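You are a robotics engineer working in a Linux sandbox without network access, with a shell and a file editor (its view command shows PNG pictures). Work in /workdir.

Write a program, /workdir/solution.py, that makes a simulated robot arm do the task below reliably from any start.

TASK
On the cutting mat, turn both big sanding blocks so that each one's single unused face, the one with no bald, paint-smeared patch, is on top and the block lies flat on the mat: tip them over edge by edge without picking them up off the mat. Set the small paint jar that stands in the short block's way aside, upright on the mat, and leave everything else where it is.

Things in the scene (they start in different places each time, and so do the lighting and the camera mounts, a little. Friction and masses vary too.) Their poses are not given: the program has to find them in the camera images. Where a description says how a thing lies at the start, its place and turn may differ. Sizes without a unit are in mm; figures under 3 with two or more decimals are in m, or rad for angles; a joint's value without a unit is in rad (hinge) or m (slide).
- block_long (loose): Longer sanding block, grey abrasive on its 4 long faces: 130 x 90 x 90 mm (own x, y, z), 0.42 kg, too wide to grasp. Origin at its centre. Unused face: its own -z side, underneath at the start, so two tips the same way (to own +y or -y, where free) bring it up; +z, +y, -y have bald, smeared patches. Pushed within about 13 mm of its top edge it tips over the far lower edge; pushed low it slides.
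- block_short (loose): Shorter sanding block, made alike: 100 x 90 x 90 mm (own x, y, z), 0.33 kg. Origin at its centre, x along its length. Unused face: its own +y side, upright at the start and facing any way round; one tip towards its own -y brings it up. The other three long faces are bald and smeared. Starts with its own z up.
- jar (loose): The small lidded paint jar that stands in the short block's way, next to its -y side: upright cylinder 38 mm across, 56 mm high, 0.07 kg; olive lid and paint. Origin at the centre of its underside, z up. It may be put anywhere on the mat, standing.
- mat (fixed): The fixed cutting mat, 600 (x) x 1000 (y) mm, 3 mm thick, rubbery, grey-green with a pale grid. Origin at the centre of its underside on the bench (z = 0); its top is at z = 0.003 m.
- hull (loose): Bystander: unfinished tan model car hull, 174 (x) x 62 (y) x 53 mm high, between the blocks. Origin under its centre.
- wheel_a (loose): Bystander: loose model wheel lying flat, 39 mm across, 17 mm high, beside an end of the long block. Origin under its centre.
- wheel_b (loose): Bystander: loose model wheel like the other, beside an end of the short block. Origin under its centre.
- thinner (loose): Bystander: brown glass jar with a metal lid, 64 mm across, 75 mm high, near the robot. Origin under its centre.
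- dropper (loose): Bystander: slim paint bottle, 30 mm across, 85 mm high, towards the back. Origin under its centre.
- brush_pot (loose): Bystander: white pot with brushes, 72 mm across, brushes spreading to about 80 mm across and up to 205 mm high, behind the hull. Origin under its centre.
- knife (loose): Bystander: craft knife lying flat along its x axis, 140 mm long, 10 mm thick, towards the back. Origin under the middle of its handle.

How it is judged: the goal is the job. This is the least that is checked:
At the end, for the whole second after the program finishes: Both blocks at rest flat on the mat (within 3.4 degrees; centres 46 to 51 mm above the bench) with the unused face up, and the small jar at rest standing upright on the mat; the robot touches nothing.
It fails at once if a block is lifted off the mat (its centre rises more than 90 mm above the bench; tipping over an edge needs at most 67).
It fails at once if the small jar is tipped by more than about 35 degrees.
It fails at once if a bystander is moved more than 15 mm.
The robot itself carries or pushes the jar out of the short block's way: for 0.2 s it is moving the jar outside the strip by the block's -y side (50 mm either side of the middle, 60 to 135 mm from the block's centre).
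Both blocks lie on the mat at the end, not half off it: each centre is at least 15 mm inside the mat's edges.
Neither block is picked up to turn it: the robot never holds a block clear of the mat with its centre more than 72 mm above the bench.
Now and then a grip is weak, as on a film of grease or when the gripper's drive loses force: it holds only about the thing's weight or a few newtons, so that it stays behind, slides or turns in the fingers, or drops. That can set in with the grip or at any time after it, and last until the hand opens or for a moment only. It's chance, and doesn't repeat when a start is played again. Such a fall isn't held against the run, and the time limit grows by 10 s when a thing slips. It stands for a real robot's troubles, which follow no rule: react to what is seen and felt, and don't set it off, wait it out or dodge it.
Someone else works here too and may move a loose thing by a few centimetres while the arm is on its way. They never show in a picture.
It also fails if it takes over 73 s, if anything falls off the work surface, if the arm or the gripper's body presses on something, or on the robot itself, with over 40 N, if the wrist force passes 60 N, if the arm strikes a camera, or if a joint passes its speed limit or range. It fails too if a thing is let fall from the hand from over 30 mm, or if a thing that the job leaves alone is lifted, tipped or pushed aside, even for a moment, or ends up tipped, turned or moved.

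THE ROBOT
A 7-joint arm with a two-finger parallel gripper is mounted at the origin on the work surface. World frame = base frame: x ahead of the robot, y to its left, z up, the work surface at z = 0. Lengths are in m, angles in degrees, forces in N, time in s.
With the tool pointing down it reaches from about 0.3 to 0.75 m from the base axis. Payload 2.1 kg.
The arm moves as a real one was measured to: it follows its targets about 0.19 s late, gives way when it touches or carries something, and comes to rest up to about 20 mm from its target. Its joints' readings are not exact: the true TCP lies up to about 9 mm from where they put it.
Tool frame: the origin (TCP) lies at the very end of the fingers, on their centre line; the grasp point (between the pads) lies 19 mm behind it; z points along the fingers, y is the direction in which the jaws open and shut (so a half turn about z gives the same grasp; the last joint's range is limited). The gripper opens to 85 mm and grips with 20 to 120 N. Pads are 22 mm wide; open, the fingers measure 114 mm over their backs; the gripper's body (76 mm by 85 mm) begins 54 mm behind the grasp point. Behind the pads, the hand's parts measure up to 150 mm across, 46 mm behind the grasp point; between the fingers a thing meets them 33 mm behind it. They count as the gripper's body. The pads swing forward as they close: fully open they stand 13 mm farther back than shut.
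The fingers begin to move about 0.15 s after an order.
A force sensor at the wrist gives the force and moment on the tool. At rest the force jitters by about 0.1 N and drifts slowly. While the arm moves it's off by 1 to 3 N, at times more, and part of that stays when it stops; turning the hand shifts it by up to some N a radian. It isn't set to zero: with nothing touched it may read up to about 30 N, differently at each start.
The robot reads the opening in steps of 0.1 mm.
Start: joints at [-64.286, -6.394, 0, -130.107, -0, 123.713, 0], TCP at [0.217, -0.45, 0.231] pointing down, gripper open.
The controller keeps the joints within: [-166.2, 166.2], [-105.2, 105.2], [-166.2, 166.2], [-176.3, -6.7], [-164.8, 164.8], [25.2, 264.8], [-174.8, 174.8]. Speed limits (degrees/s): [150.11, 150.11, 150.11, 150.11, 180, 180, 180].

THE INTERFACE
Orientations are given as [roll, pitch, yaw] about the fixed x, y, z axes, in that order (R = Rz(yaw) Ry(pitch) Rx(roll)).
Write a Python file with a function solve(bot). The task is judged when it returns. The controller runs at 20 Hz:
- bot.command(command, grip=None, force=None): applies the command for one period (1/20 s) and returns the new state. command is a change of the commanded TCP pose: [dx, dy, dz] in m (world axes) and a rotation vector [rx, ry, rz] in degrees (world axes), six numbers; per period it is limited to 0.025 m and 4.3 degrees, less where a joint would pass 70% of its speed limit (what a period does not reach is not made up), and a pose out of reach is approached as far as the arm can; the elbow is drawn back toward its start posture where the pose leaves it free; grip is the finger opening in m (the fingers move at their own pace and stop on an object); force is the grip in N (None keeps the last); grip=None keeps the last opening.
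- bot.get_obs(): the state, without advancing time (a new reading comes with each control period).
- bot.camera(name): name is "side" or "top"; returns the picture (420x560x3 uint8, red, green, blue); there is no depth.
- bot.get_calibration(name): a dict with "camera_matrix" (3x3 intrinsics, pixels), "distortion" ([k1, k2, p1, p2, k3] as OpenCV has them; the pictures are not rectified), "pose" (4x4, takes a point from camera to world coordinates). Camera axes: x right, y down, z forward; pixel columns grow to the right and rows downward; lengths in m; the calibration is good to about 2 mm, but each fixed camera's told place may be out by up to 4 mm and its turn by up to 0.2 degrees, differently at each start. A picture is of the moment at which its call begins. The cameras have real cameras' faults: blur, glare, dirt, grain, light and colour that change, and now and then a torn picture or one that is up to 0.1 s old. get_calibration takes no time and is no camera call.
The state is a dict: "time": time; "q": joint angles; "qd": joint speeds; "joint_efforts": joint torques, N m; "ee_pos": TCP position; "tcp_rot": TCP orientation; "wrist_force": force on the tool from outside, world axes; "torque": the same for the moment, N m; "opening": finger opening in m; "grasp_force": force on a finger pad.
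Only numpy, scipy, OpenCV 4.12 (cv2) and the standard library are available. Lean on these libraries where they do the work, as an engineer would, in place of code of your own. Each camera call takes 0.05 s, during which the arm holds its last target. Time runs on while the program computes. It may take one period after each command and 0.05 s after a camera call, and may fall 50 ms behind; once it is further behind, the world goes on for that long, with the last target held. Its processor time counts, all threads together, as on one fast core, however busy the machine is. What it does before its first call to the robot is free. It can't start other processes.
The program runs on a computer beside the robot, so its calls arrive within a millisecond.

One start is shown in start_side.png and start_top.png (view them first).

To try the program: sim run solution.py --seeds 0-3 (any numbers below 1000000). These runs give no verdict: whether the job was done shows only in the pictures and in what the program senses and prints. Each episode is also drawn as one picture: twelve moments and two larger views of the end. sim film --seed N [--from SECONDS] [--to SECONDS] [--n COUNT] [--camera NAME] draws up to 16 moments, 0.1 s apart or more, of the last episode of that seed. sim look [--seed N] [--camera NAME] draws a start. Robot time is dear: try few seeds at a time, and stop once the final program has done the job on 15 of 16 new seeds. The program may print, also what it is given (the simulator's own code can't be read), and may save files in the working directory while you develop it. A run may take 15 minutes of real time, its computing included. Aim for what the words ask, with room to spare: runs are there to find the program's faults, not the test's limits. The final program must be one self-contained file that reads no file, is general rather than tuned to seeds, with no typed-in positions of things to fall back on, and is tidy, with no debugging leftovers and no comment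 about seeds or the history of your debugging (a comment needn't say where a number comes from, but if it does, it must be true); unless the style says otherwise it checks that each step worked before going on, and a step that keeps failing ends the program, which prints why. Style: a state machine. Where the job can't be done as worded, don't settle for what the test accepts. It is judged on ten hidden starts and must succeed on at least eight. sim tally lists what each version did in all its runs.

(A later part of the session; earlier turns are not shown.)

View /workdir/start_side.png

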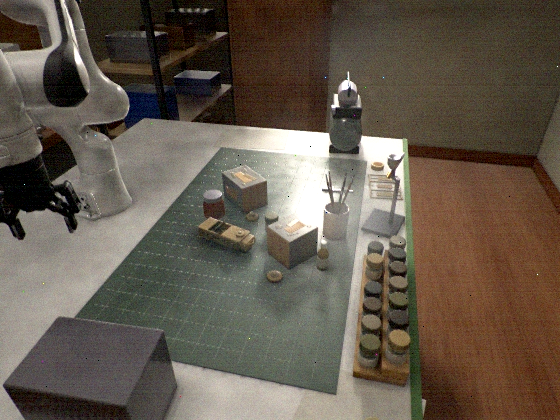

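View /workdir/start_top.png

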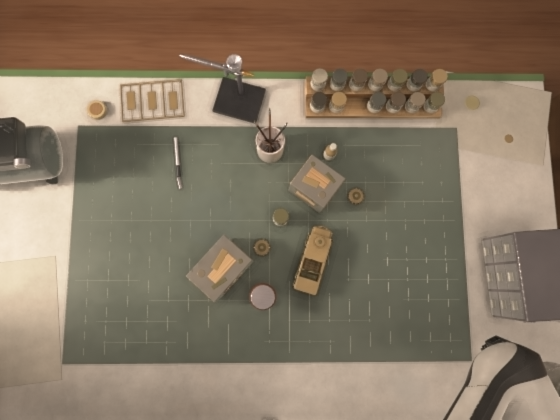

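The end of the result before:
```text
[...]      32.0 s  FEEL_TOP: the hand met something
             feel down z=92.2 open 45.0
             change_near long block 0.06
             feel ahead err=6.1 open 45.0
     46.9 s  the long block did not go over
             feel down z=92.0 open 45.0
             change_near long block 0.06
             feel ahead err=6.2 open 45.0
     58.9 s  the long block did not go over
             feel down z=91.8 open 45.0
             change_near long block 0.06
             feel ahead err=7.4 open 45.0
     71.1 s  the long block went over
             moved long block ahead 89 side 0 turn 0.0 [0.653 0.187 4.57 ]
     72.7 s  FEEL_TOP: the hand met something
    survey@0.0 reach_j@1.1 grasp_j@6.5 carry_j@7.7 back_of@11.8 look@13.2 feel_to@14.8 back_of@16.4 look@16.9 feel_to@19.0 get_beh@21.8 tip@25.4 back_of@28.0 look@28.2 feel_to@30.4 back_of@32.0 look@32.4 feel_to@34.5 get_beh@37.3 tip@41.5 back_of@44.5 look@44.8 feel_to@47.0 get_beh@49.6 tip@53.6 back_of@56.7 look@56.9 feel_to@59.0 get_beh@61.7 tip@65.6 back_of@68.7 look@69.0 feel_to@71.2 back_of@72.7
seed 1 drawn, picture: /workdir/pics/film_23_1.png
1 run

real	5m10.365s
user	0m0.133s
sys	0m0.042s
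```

```bash
cd /workdir; cat > tr.py <<'E'
import pickle,numpy as np,sys
L=pickle.load(open(f'data/run_{sys.argv[1]}.pkl','rb'))
np.set_printoptions(precision=1,suppress=True,linewidth=200,floatmode='fixed')
a,b=float(sys.argv[2]),float(sys.argv[3]);k=int(sys.argv[4])
S=[o for o in L['steps'] if a<=o['time']<=b];f0=S[0]['wrist_force']
y=np.radians(S[0]['tcp_rot'][2]);R=np.eye(3);p0=np.zeros(3)
if len(sys.argv)>5: R=np.array([[np.cos(y),np.sin(y),0],[-np.sin(y),np.cos(y),0],[0,0,1]]);p0=S[0]['goal']*[1,1,0]
for o in S[::k]: print('%.2f'%o['time'],o['st'][:6],R@(o['goal']-p0)*1000,R@(o['ee_pos']-p0)*1000,R@(o['sent']-o['goal'])*1000,'F',R@(o['wrist_force']-f0),np.array([o['tcp_rot'][0]%360-180,*o['tcp_rot'][1:]]))
E
python3 tr.py 0 1 4 2; echo; python3 tr.py 1 14.8 16.6 1; echo;  python3 tr.py 1 36.5 44.6 2 r
```

View /workdir/pics/film_22_0.png

```text
1.13 REACH_ [ 218.9 -449.3  227.7] [ 216.8 -450.1  228.2] [0.0 0.0 0.0] F [0.0 0.0 0.0] [ -0.0   0.4 -64.3]
1.23 REACH_ [ 229.3 -444.9  225.4] [ 216.9 -450.1  228.2] [ 0.0  0.0 -0.0] F [-0.4 -0.3 -0.1] [ -0.0   0.3 -64.3]
1.33 REACH_ [ 248.2 -437.1  221.1] [ 219.4 -448.8  228.0] [ 1.4  0.6 -0.5] F [-1.7 -0.4  0.1] [ -0.0   0.4 -63.9]
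1.43 REACH_ [ 274.6 -424.1  215.1] [ 229.2 -444.3  226.9] [ 7.6  2.6 -2.8] F [-1.7 -1.2  0.1] [ -0.1   0.4 -62.7]
1.53 REACH_ [ 302.3 -408.6  208.5] [ 250.6 -435.4  223.2] [14.1  4.9 -5.9] F [-2.6 -0.5  0.2] [ -0.2   0.2 -60.8]
1.63 REACH_ [ 329.1 -391.5  202.0] [ 283.2 -419.9  215.7] [16.3  7.2 -8.1] F [-0.5 -0.8  1.4] [ -0.3   0.0 -58.7]
1.73 REACH_ [ 354.6 -372.6  195.6] [ 319.1 -398.6  205.1] [10.5  5.1 -6.7] F [ 1.5  0.6 -0.0] [ -0.3  -0.0 -56.4]
1.83 REACH_ [ 378.8 -352.0  189.2] [ 349.4 -376.0  194.5] [ 2.3 -1.1 -2.1] F [ 1.3  1.0 -0.6] [ -0.2   0.2 -54.0]
1.93 REACH_ [ 401.8 -330.1  182.8] [ 370.2 -357.3  187.0] [-0.1 -5.2  2.2] F [ 1.5  0.7 -0.4] [ -0.1   0.4 -51.7]
2.03 REACH_ [ 423.6 -307.0  176.5] [ 385.5 -342.2  183.4] [ 5.8 -2.8  3.0] F [ 0.1  0.0 -0.3] [ -0.1   0.5 -49.6]
2.13 REACH_ [ 443.8 -282.4  170.2] [ 403.5 -325.1  181.7] [14.8  4.1 -0.1] F [-1.7 -1.0  0.6] [  0.1   0.3 -47.7]
2.23 REACH_ [ 462.3 -256.6  163.9] [ 428.5 -300.5  178.6] [18.2  8.8 -5.2] F [-0.9 -0.6  1.0] [  0.3   0.0 -45.8]
2.33 REACH_ [ 479.4 -229.8  157.6] [ 455.9 -268.9  171.5] [13.0  6.7 -8.3] F [0.8 1.2 0.8] [  0.3  -0.2 -43.6]
2.43 REACH_ [ 495.1 -202.1  151.4] [ 477.9 -236.1  160.4] [ 5.1 -0.7 -6.7] F [ 1.4  1.4 -0.8] [  0.3  -0.1 -41.2]
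2.53 REACH_ [ 508.7 -173.4  145.2] [ 491.4 -209.0  149.6] [ 2.4 -6.9 -1.3] F [-1.1  1.0 -0.4] [  0.3   0.2 -38.8]
2.63 REACH_ [ 520.6 -143.8  139.1] [ 499.8 -188.7  142.7] [ 6.4 -4.8  3.1] F [-0.4 -0.2 -0.9] [  0.3   0.4 -36.6]
2.73 REACH_ [ 528.1 -124.0  131.2] [ 509.0 -168.3  140.4] [12.6  4.9  3.4] F [-0.4 -0.7 -1.4] [  0.2   0.5 -34.6]
2.83 REACH_ [ 528.1 -124.0  114.9] [ 521.9 -142.2  139.7] [15.2 14.3 -1.3] F [0.2 0.8 0.8] [  0.0   0.2 -32.7]
2.93 REACH_ [ 528.1 -124.0  108.0] [ 533.2 -117.0  133.4] [10.6 10.6 -7.9] F [0.3 2.5 1.0] [ -0.1  -0.3 -31.0]
3.03 REACH_ [ 528.1 -124.0  108.0] [ 538.1 -102.7  120.0] [  1.0 -11.0 -17.2] F [1.0 3.0 1.2] [ -0.1  -0.3 -29.7]
3.13 REACH_ [ 528.1 -124.0  108.0] [ 536.0 -107.9  104.3] [ -3.9 -16.3 -12.3] F [ 0.1  1.8 -0.7] [  0.0  -0.0 -29.9]
3.23 REACH_ [ 528.1 -124.0  108.0] [ 529.2 -125.1   92.7] [ -1.5 -14.0   3.4] F [-0.3 -0.8 -2.4] [ -0.1   0.4 -30.4]
3.33 REACH_ [ 528.1 -124.0  108.0] [ 525.4 -140.0   91.9] [ 4.4  3.8 12.7] F [-1.1 -2.6 -1.6] [ -0.4   0.4 -30.6]
3.43 REACH_ [ 528.1 -124.0  108.0] [ 529.6 -141.1   99.3] [ 4.8 13.9 15.9] F [-0.9 -1.9  0.1] [ -0.3  -0.4 -30.5]
3.53 REACH_ [ 528.1 -124.0  108.0] [ 535.4 -129.3  108.7] [-1.7 16.2  9.8] F [ 0.0 -0.0 -0.6] [ -0.1  -1.0 -29.7]
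3.63 REACH_ [ 528.1 -124.0  108.0] [ 538.6 -115.8  115.0] [-8.9  4.0  1.3] F [0.2 1.2 0.4] [  0.0  -1.3 -29.0]
3.73 REACH_ [ 528.1 -124.0  108.0] [ 534.8 -110.9  114.2] [-12.8  -8.9  -4.0] F [0.2 2.3 0.8] [ -0.1  -1.0 -28.7]
3.83 REACH_ [ 528.1 -124.0  108.0] [ 525.5 -118.8  108.4] [ -7.7 -11.4  -2.0] F [-0.3  0.6 -0.2] [ -0.5  -0.3 -29.5]
3.93 REACH_ [ 528.1 -124.0  108.0] [ 519.0 -131.3  105.1] [ 2.1 -1.5  3.0] F [-0.9 -1.0 -0.8] [ -0.9   0.0 -30.2]


Traceback (most recent call last):
  File "/workdir/tr.py", line 2, in <module>
    L=pickle.load(open(f'data/run_{sys.argv[1]}.pkl','rb'))
                  ~~~~^^^^^^^^^^^^^^^^^^^^^^^^^^^^^^^^^^^^
FileNotFoundError: [Errno 2] No such file or directory: 'data/run_1.pkl'
Traceback (most recent call last):
  File "/workdir/tr.py", line 2, in <module>
    L=pickle.load(open(f'data/run_{sys.argv[1]}.pkl','rb'))
                  ~~~~^^^^^^^^^^^^^^^^^^^^^^^^^^^^^^^^^^^^
FileNotFoundError: [Errno 2] No such file or directory: 'data/run_1.pkl'
```

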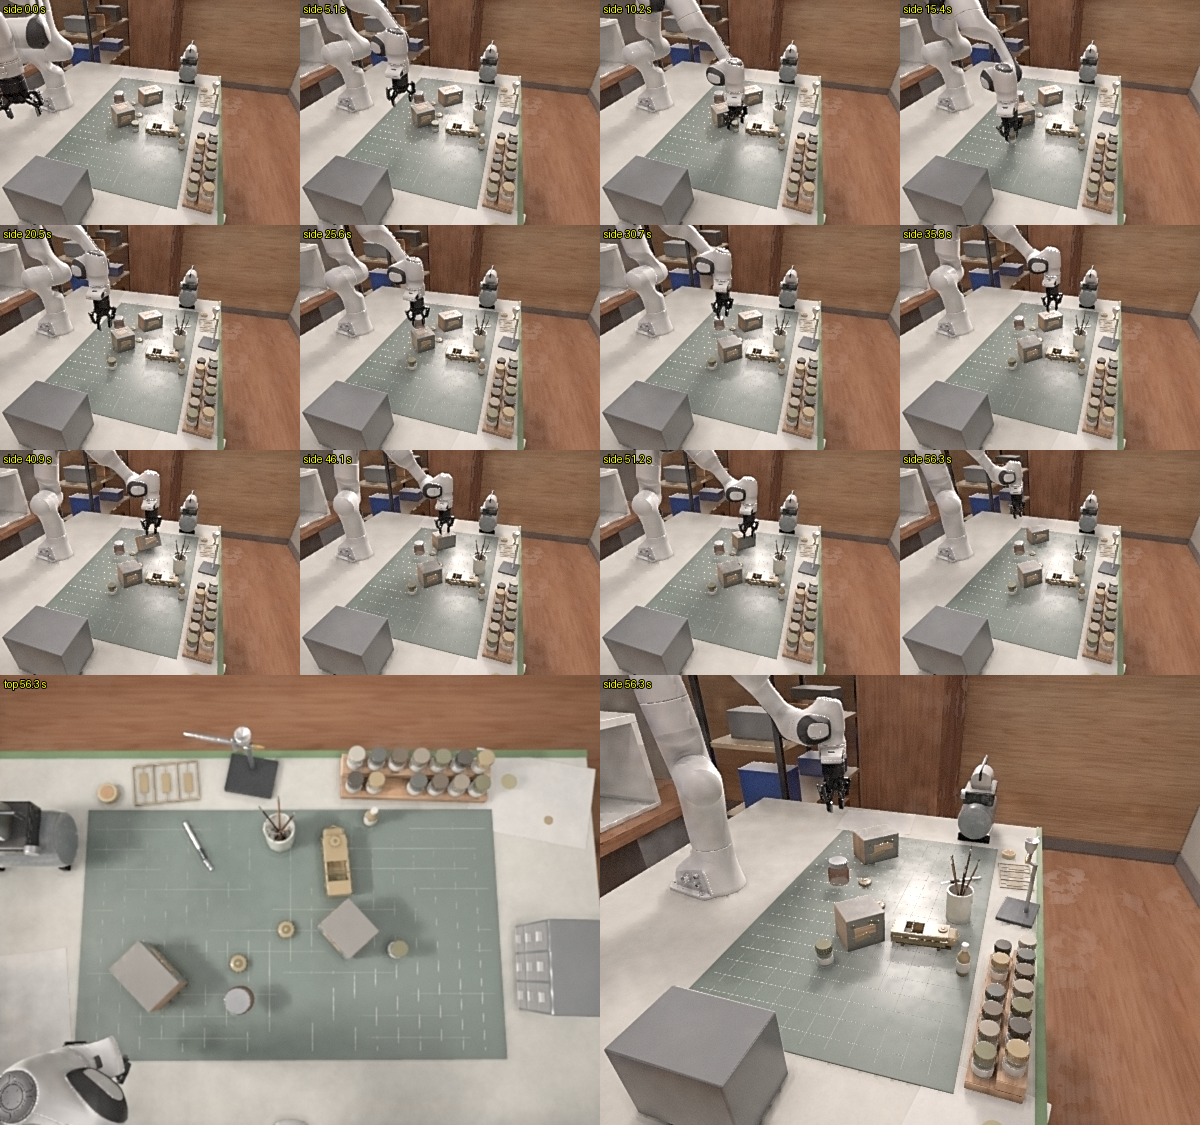

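```bash
cd /workdir; cat > ident.py <<'E'
import pickle,numpy as np
from scipy.optimize import least_squares
def cyl(p): return np.array([np.hypot(p[:,0],p[:,1]),0.5*np.arctan2(p[:,1],p[:,0]),p[:,2]]).T
D=pickle.load(open('data/dyn.pkl','rb'));D=[o for o in D if o['time']<14.7]
Rn=pickle.load(open('data/run_0.pkl','rb'))['steps']
sets=[(np.array([o['time'] for o in D]),cyl(np.array([o['cmd'] for o in D])),cyl(np.array([o['ee_pos'] for o in D])))]
for a,b in((1,10),(18,22),(30,34.3)):
  S=[o for o in Rn if a<o['time']<b];sets.append((np.array([o['time'] for o in S]),cyl(np.array([o['sent'] for o in S])),cyl(np.array([o['ee_pos'] for o in S]))))
def sim(p,t,u,x0):
    w,z,d,f,b=p;dt=.005;T=np.arange(t[0]-.05,t[-1]+dt,dt)
    tt=np.c_[t-.05,t-.05+.01].ravel();uu=np.c_[np.r_[u[0],u[:-1]],u].ravel()
    U=np.interp(T-d,tt,uu);x=x0;v=0;X=[]
    for ui in U:
        v2=v+dt*(w*w*(ui+b-x)-2*z*w*v);fr=dt*w*w*f
        v=0 if abs(v2)<fr else v2-fr*np.sign(v2);x+=dt*v;X.append(x)
    return np.interp(t,T,X)
if __name__=='__main__':
 for ax in range(3):
  r=least_squares(lambda p:np.concatenate([sim(p,t,u[:,ax],x[0,ax])-x[:,ax] for t,u,x in sets]),[10,.7,.04,.003,0],x_scale=[1,.1,.01,.001,.001],diff_step=1e-2,loss='soft_l1',f_scale=.002)
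  print(ax,r.x,np.std(r.fun))
E
python3 ident.py; python3 tr.py 0 34 42 2 r
```

```text
0 [6.73940586e+00 6.31785174e-01 4.42177389e-02 4.11399596e-03
 7.83822398e-04] 0.003635134316525699
1 [ 9.11796999e+00  5.00740552e-01  8.00316727e-02  6.78706838e-04
 -1.43680390e-03] 0.0019916528484416962
2 [ 7.78824278e+00  5.05565457e-01  8.15990673e-02  3.84173935e-03
 -4.34201518e-03] 0.00494704443319928
34.02 FEEL_T [  0.0   0.0 109.0] [  1.2   7.1 112.2] [-1.6 -4.6  3.0] F [0.0 0.0 0.0] [ -0.0   0.4 -46.9]
34.12 FEEL_T [  0.0   0.0 109.0] [  0.7   5.3 112.0] [-1.4 -7.3  0.1] F [ 0.2  0.2 -0.4] [ -0.2   0.4 -46.9]
34.22 FEEL_T [  0.0   0.0 109.0] [  0.4   0.2 108.5] [-1.2 -5.3  1.3] F [ 0.1 -0.7 -1.5] [ -0.7   0.5 -47.1]
34.32 FEEL_T [  0.0   0.0 107.6] [  0.5  -3.4 105.7] [-1.3 -0.5  5.1] F [ 0.5 -0.7 -2.2] [ -1.0   0.6 -47.2]
34.42 FEEL_T [  0.0   0.0 104.8] [  0.6  -3.5 105.8] [-1.7  2.2  7.3] F [ 0.7 -0.5 -1.0] [ -1.0   0.5 -47.2]
34.52 FEEL_T [  0.0   0.0 102.0] [ -0.6  -2.4 106.2] [-1.3  2.8  6.5] F [ 0.3  0.1 -0.6] [ -1.0   0.4 -47.0]
34.62 FEEL_T [ 0.0  0.0 99.2] [ -1.8  -0.9 106.4] [0.3 2.2 3.4] F [-0.0 -0.1 -1.0] [ -0.8   0.3 -46.8]
34.72 FEEL_T [ 0.0  0.0 96.4] [ -1.4   0.2 106.4] [ 1.4  1.2 -0.6] F [ 0.1  0.0 -0.4] [ -0.6   0.2 -46.8]
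34.82 FEEL_T [ 0.0  0.0 93.6] [  0.2   0.6 104.3] [ 0.7  0.3 -4.6] F [ 0.1  0.2 -0.3] [ -0.4   0.1 -46.9]
34.92 FEEL_T [ 0.0  0.0 90.8] [ 1.6 -0.2 98.8] [-1.1  0.4 -5.7] F [ 0.1  0.0 -1.0] [ -0.3  -0.0 -47.1]
35.02 FEEL_T [ 0.0  0.0 88.0] [ 1.4 -1.3 91.7] [-2.2  1.5 -3.2] F [-1.4 -4.8 22.0] [ -0.3   0.0 -47.1]
35.12 GET_BE [ 1.4 -1.3 94.5] [ 1.5 -0.4 91.8] [-0.9  0.1 -2.1] F [ 0.1 -2.7  4.1] [ -0.1  -0.1 -47.1]
35.22 GET_BE [  1.4  -1.3 101.1] [ 1.6 -0.4 92.0] [-0.9 -0.4 -2.1] F [-1.1 -1.9  1.5] [ -0.1  -0.1 -47.1]
35.32 GET_BE [  1.4  -1.3 105.8] [ 1.7 -0.3 92.2] [-1.1 -0.8  0.9] F [ 0.2 -0.3 -1.4] [ -0.1  -0.2 -47.1]
35.42 GET_BE [  1.4  -1.3 106.7] [ 2.5  0.2 94.0] [-1.7 -1.3  8.5] F [ 0.4 -0.5 -1.7] [  0.0  -0.3 -47.1]
35.52 GET_BE [  1.4  -1.3 106.7] [ 3.6  1.8 98.9] [-3.0 -2.8 13.3] F [ 0.6 -0.2 -1.3] [  0.4  -0.5 -47.1]
35.62 GET_BE [  1.4  -1.3 106.7] [  4.1   2.5 105.8] [-4.8 -5.3 10.7] F [ 0.2 -0.1 -0.9] [  0.7  -0.7 -47.1]
35.72 GET_BE [  1.4  -1.3 106.7] [  3.8   2.6 111.6] [-5.8 -6.9  4.2] F [ 0.1 -0.0 -0.3] [  0.8  -0.9 -47.0]
35.82 GET_BE [  6.6  -1.1 106.7] [  2.7   1.1 112.5] [-6.0 -7.9 -1.1] F [ 0.0 -0.1 -0.5] [  0.8  -0.9 -46.9]
35.92 GET_BE [ 18.8  -0.9 106.7] [  1.8  -3.1 109.1] [-5.0 -5.7 -1.1] F [-0.4 -0.3 -1.0] [  0.3  -0.8 -47.0]
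36.02 GET_BE [ 32.7  -0.5 106.7] [  5.7  -6.8 106.6] [-0.4 -0.5  1.3] F [-0.3 -0.3 -1.0] [  0.0  -0.8 -47.4]
36.12 GET_BE [ 46.6  -0.2 106.7] [ 16.3  -8.0 106.5] [6.8 4.5 2.7] F [-0.7 -1.1 -1.3] [  0.0  -1.0 -47.5]
36.22 GET_BE [ 58.8   0.1 106.7] [ 33.5  -5.4 108.9] [9.6 6.2 1.3] F [-0.3 -1.2 -1.3] [  0.4  -1.3 -47.4]
36.32 GET_BE [ 64.0   0.2 106.7] [ 53.5  -2.2 111.2] [ 6.5  5.1 -2.2] F [ 1.7 -0.2 -0.4] [  0.5  -1.4 -47.5]
36.42 GET_BE [ 64.0   0.2 106.7] [ 69.0  -0.3 109.9] [-0.1  3.5 -4.5] F [ 1.2 -0.2 -0.7] [  0.6  -1.3 -47.5]
36.52 GET_BE [ 64.0   0.2 106.7] [ 73.5  -0.4 104.8] [-7.6  2.9 -2.1] F [ 2.4  0.1 -1.3] [  0.4  -1.1 -47.6]
36.62 GET_BE [ 64.0   0.2 106.7] [ 69.8   0.0 100.7] [-10.0   3.7   3.9] F [ 0.4 -0.1 -1.7] [  0.1  -0.8 -47.3]
36.72 GET_BE [ 64.0   0.2 106.7] [ 64.2   2.7 100.7] [-6.9  1.8  7.8] F [ 0.0 -0.2 -1.4] [  0.1  -0.6 -46.9]
36.82 GET_BE [ 64.0   0.2 106.7] [ 61.0   4.2 102.4] [-2.3 -1.5  8.9] F [-0.1  0.3 -1.2] [  0.0  -0.5 -46.7]
36.92 GET_BE [ 64.0   0.2 106.7] [ 61.7   3.6 105.1] [-0.3 -3.1  8.0] F [ 0.2  0.4 -1.1] [  0.0  -0.5 -46.8]
37.02 GET_BE [ 64.0   0.2 106.7] [ 64.3   2.0 107.3] [-1.4 -3.1  5.9] F [ 0.6  0.2 -0.9] [  0.0  -0.5 -47.0]
37.12 GET_BE [ 64.0   0.2 106.7] [ 66.5   0.8 107.8] [-4.1 -2.2  4.4] F [ 0.7 -0.4 -1.2] [  0.1  -0.5 -47.1]
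37.42 GET_BE [ 64.0   0.2 106.1] [ 66.5   0.6 107.7] [-6.1 -1.7  4.1] F [ 0.4 -0.2 -0.8] [  0.1  -0.4 -47.2]
37.52 GET_BE [ 64.0   0.2 103.3] [ 66.5   0.6 107.7] [-6.7 -1.9  3.7] F [ 0.6 -0.3 -1.0] [  0.1  -0.4 -47.2]
37.62 GET_BE [64.0  0.2 98.7] [ 66.0   0.6 107.5] [-7.4 -2.1  2.8] F [ 0.7 -0.2 -1.0] [  0.1  -0.4 -47.2]
37.72 GET_BE [64.0  0.2 94.2] [ 64.7  -0.5 105.9] [-7.3 -1.7 -0.2] F [ 0.5 -0.3 -0.5] [ -0.1  -0.3 -47.1]
37.82 GET_BE [64.0  0.2 89.7] [ 63.1  -2.5 102.0] [-6.0  0.2 -3.7] F [-0.0 -0.2 -0.8] [ -0.5  -0.0 -47.1]
37.92 GET_BE [64.0  0.2 85.1] [61.7 -4.4 95.9] [-4.0  3.1 -5.1] F [ 0.2 -0.4 -0.5] [ -0.9   0.3 -47.1]
38.02 GET_BE [64.0  0.2 82.3] [61.2 -4.9 88.4] [-2.4  5.9 -4.0] F [-0.1 -0.2 -0.9] [ -1.1   0.4 -47.0]
38.12 GET_BE [64.0  0.2 81.7] [61.2 -4.5 81.4] [-1.2  7.7 -1.4] F [ 0.4 -0.7 -1.5] [ -1.2   0.5 -47.0]
38.22 GET_BE [64.0  0.2 81.7] [61.8 -3.4 77.8] [-0.5  8.7  2.0] F [ 0.6 -0.4 -1.5] [ -1.2   0.6 -46.9]
38.32 GET_BE [64.0  0.2 81.7] [63.1 -1.1 78.4] [-0.7  8.2  4.2] F [ 0.2  0.3 -1.2] [ -1.0   0.5 -46.9]
38.42 GET_BE [64.0  0.2 81.7] [64.6  1.7 80.8] [-1.9  5.9  3.2] F [ 0.5 -0.2 -0.6] [ -0.7   0.3 -46.9]
38.52 GET_BE [64.0  0.2 81.7] [65.1  2.7 81.7] [-3.2  3.3  1.7] F [ 0.2 -0.3 -1.0] [ -0.6   0.3 -46.9]
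38.62 GET_BE [64.0  0.2 81.7] [65.0  2.7 81.7] [-3.6  2.3  1.6] F [ 0.2 -0.2 -1.3] [ -0.6   0.3 -46.8]
38.72 GET_BE [64.0  0.2 81.7] [64.9  2.6 81.5] [-3.9  1.5  1.7] F [ 0.2  0.0 -1.0] [ -0.6   0.3 -46.8]
38.82 GET_BE [64.0  0.2 81.7] [64.7  2.2 81.2] [-4.0  0.9  2.0] F [ 0.2 -0.0 -1.2] [ -0.6   0.4 -46.8]
38.92 GET_BE [64.0  0.2 81.7] [64.5  2.0 80.7] [-4.0  0.5  2.6] F [ 0.4 -0.0 -1.2] [ -0.6   0.4 -46.8]
39.02 GET_BE [64.0  0.2 81.7] [64.3  1.8 80.3] [-4.0  0.1  3.5] F [ 0.2 -0.1 -1.1] [ -0.6   0.4 -46.8]
39.12 TIP [62.7  0.2 81.7] [64.3  1.9 80.1] [-4.1 -0.5  4.2] F [ 0.0 -0.0 -1.2] [ -0.5   0.3 -46.8]
39.22 TIP [60.2  0.2 81.7] [64.3  1.9 80.1] [-4.2 -1.2  4.9] F [-0.1  0.0 -1.1] [ -0.5   0.3 -46.7]
39.32 TIP [57.7  0.2 81.7] [64.0  1.4 80.2] [-5.5 -1.5  5.4] F [ 0.3 -0.1 -1.1] [ -0.4   0.3 -46.7]
39.42 TIP [55.2  0.2 81.7] [62.5  0.6 80.5] [-8.0 -1.2  5.7] F [ 0.7 -0.4 -1.0] [ -0.4   0.3 -46.7]
39.52 TIP [52.7  0.2 81.7] [59.2  0.3 81.0] [-9.4 -0.8  5.7] F [ 0.1 -0.4 -1.2] [ -0.3   0.3 -46.4]
39.62 TIP [50.2  0.2 81.7] [54.5  0.5 81.4] [-8.6 -0.8  5.5] F [ 0.4  0.5 -0.6] [ -0.3   0.3 -46.1]
39.72 TIP [47.7  0.1 81.7] [50.7  1.1 81.9] [-6.6 -1.3  5.1] F [ 1.7  0.4 -1.4] [ -0.1   0.2 -45.8]
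39.82 TIP [46.4  0.5 84.1] [49.8  1.5 82.2] [-6.7 -2.4  4.6] F [ 1.5  0.5 -1.4] [  0.0   0.1 -45.7]
39.92 TIP [43.1  1.1 89.5] [49.7  1.3 82.4] [-9.3 -2.8  4.3] F [ 1.8  1.0 -1.7] [  0.1   0.1 -45.7]
40.02 TIP [37.5  1.1 94.4] [48.7  1.2 83.6] [-11.1  -2.6   6.2] F [ 2.1  0.3 -2.1] [  0.2   0.0 -45.6]
40.12 TIP [31.7  1.1 98.9] [45.0  1.9 86.8] [-13.5  -2.4  10.4] F [ 1.8 -0.7 -2.3] [  0.3  -0.1 -45.7]
40.22 TIP [ 25.6   1.1 103.1] [38.6  3.7 92.5] [-15.4  -4.0  12.7] F [ 1.8 -1.2 -1.3] [  0.7  -0.2 -45.7]
40.32 TIP [ 19.3   1.1 106.9] [ 30.4   5.4 100.1] [-15.3  -6.9  11.8] F [ 1.1 -0.1 -1.8] [  1.0  -0.4 -45.8]
40.42 TIP [ 12.7   1.0 110.3] [ 21.4   5.5 107.6] [-13.1  -9.3   8.5] F [ 0.9  0.2 -1.0] [  1.2  -0.4 -45.8]
40.52 TIP [  6.0   1.0 113.3] [ 14.1   4.0 112.6] [-10.8 -10.1   5.0] F [ 1.1  0.5 -0.3] [  1.4  -0.5 -45.9]
40.62 TIP [ -0.9   1.0 115.8] [  8.9   1.7 115.0] [-10.5  -9.1   3.5] F [ 1.1  0.6 -0.3] [  1.4  -0.5 -45.9]
40.72 TIP [ -8.0   1.0 117.9] [  4.7   0.7 116.1] [-12.5  -7.4   3.9] F [ 2.4 -0.0  1.3] [  1.4  -0.5 -46.1]
40.82 TIP [-15.2   0.9 119.6] [ -0.6   1.1 118.0] [-15.8  -7.5   4.4] F [ 2.4 -0.9  2.1] [  1.3  -0.4 -46.3]
40.92 TIP [-22.5   0.9 120.9] [ -8.9   1.1 120.2] [-17.4  -7.7   4.1] F [ 2.3 -1.0  1.7] [  1.0  -0.2 -46.4]
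41.02 TIP [-29.8   0.9 121.7] [-20.0   1.5 121.8] [-15.6  -8.0   3.2] F [ 1.1 -0.5  0.1] [  0.8  -0.1 -46.4]
41.12 TIP [-37.2   0.9 122.1] [-31.4   1.9 121.9] [-10.9  -8.7   3.1] F [-0.6 -0.1 -0.5] [  0.7   0.0 -46.4]
41.22 TIP [-44.5   0.9 122.0] [-39.6   1.1 120.6] [-6.3 -8.9  4.5] F [-0.4 -0.2 -0.9] [  0.5   0.2 -46.4]
41.32 TIP [-51.9   0.8 121.5] [-43.5   0.0 119.7] [-5.6 -7.9  6.5] F [ 0.3  0.0 -1.3] [  0.3   0.2 -46.4]
41.42 TIP [-56.5   0.8 120.9] [-45.8  -0.2 119.9] [-9.5 -6.9  7.6] F [ 0.9 -0.1 -1.5] [  0.3   0.2 -46.5]
41.52 TIP [-57.4   0.8 120.8] [-50.6   0.6 120.8] [-14.4  -6.9   7.1] F [ 0.7 -0.3 -1.3] [  0.3   0.2 -46.6]
41.62 TIP [-57.4   0.8 120.8] [-58.2   1.8 121.5] [-13.8  -8.0   5.8] F [ 0.4 -0.2 -1.2] [  0.3   0.2 -46.7]
41.72 BACK_O [-57.4   0.8 122.5] [-64.6   1.8 121.4] [-6.8 -9.1  5.1] F [-0.5  0.1 -1.1] [  0.2   0.3 -46.6]
41.82 BACK_O [-57.4   0.8 129.7] [-65.4   0.8 121.2] [-0.5 -8.6  5.2] F [-0.3 -0.5 -1.6] [  0.1   0.3 -46.6]
41.92 BACK_O [-57.4   0.8 135.0] [-61.8  -0.5 122.4] [ 0.3 -7.7  6.6] F [ 0.6 -0.5 -1.4] [  0.1   0.2 -47.0]
```

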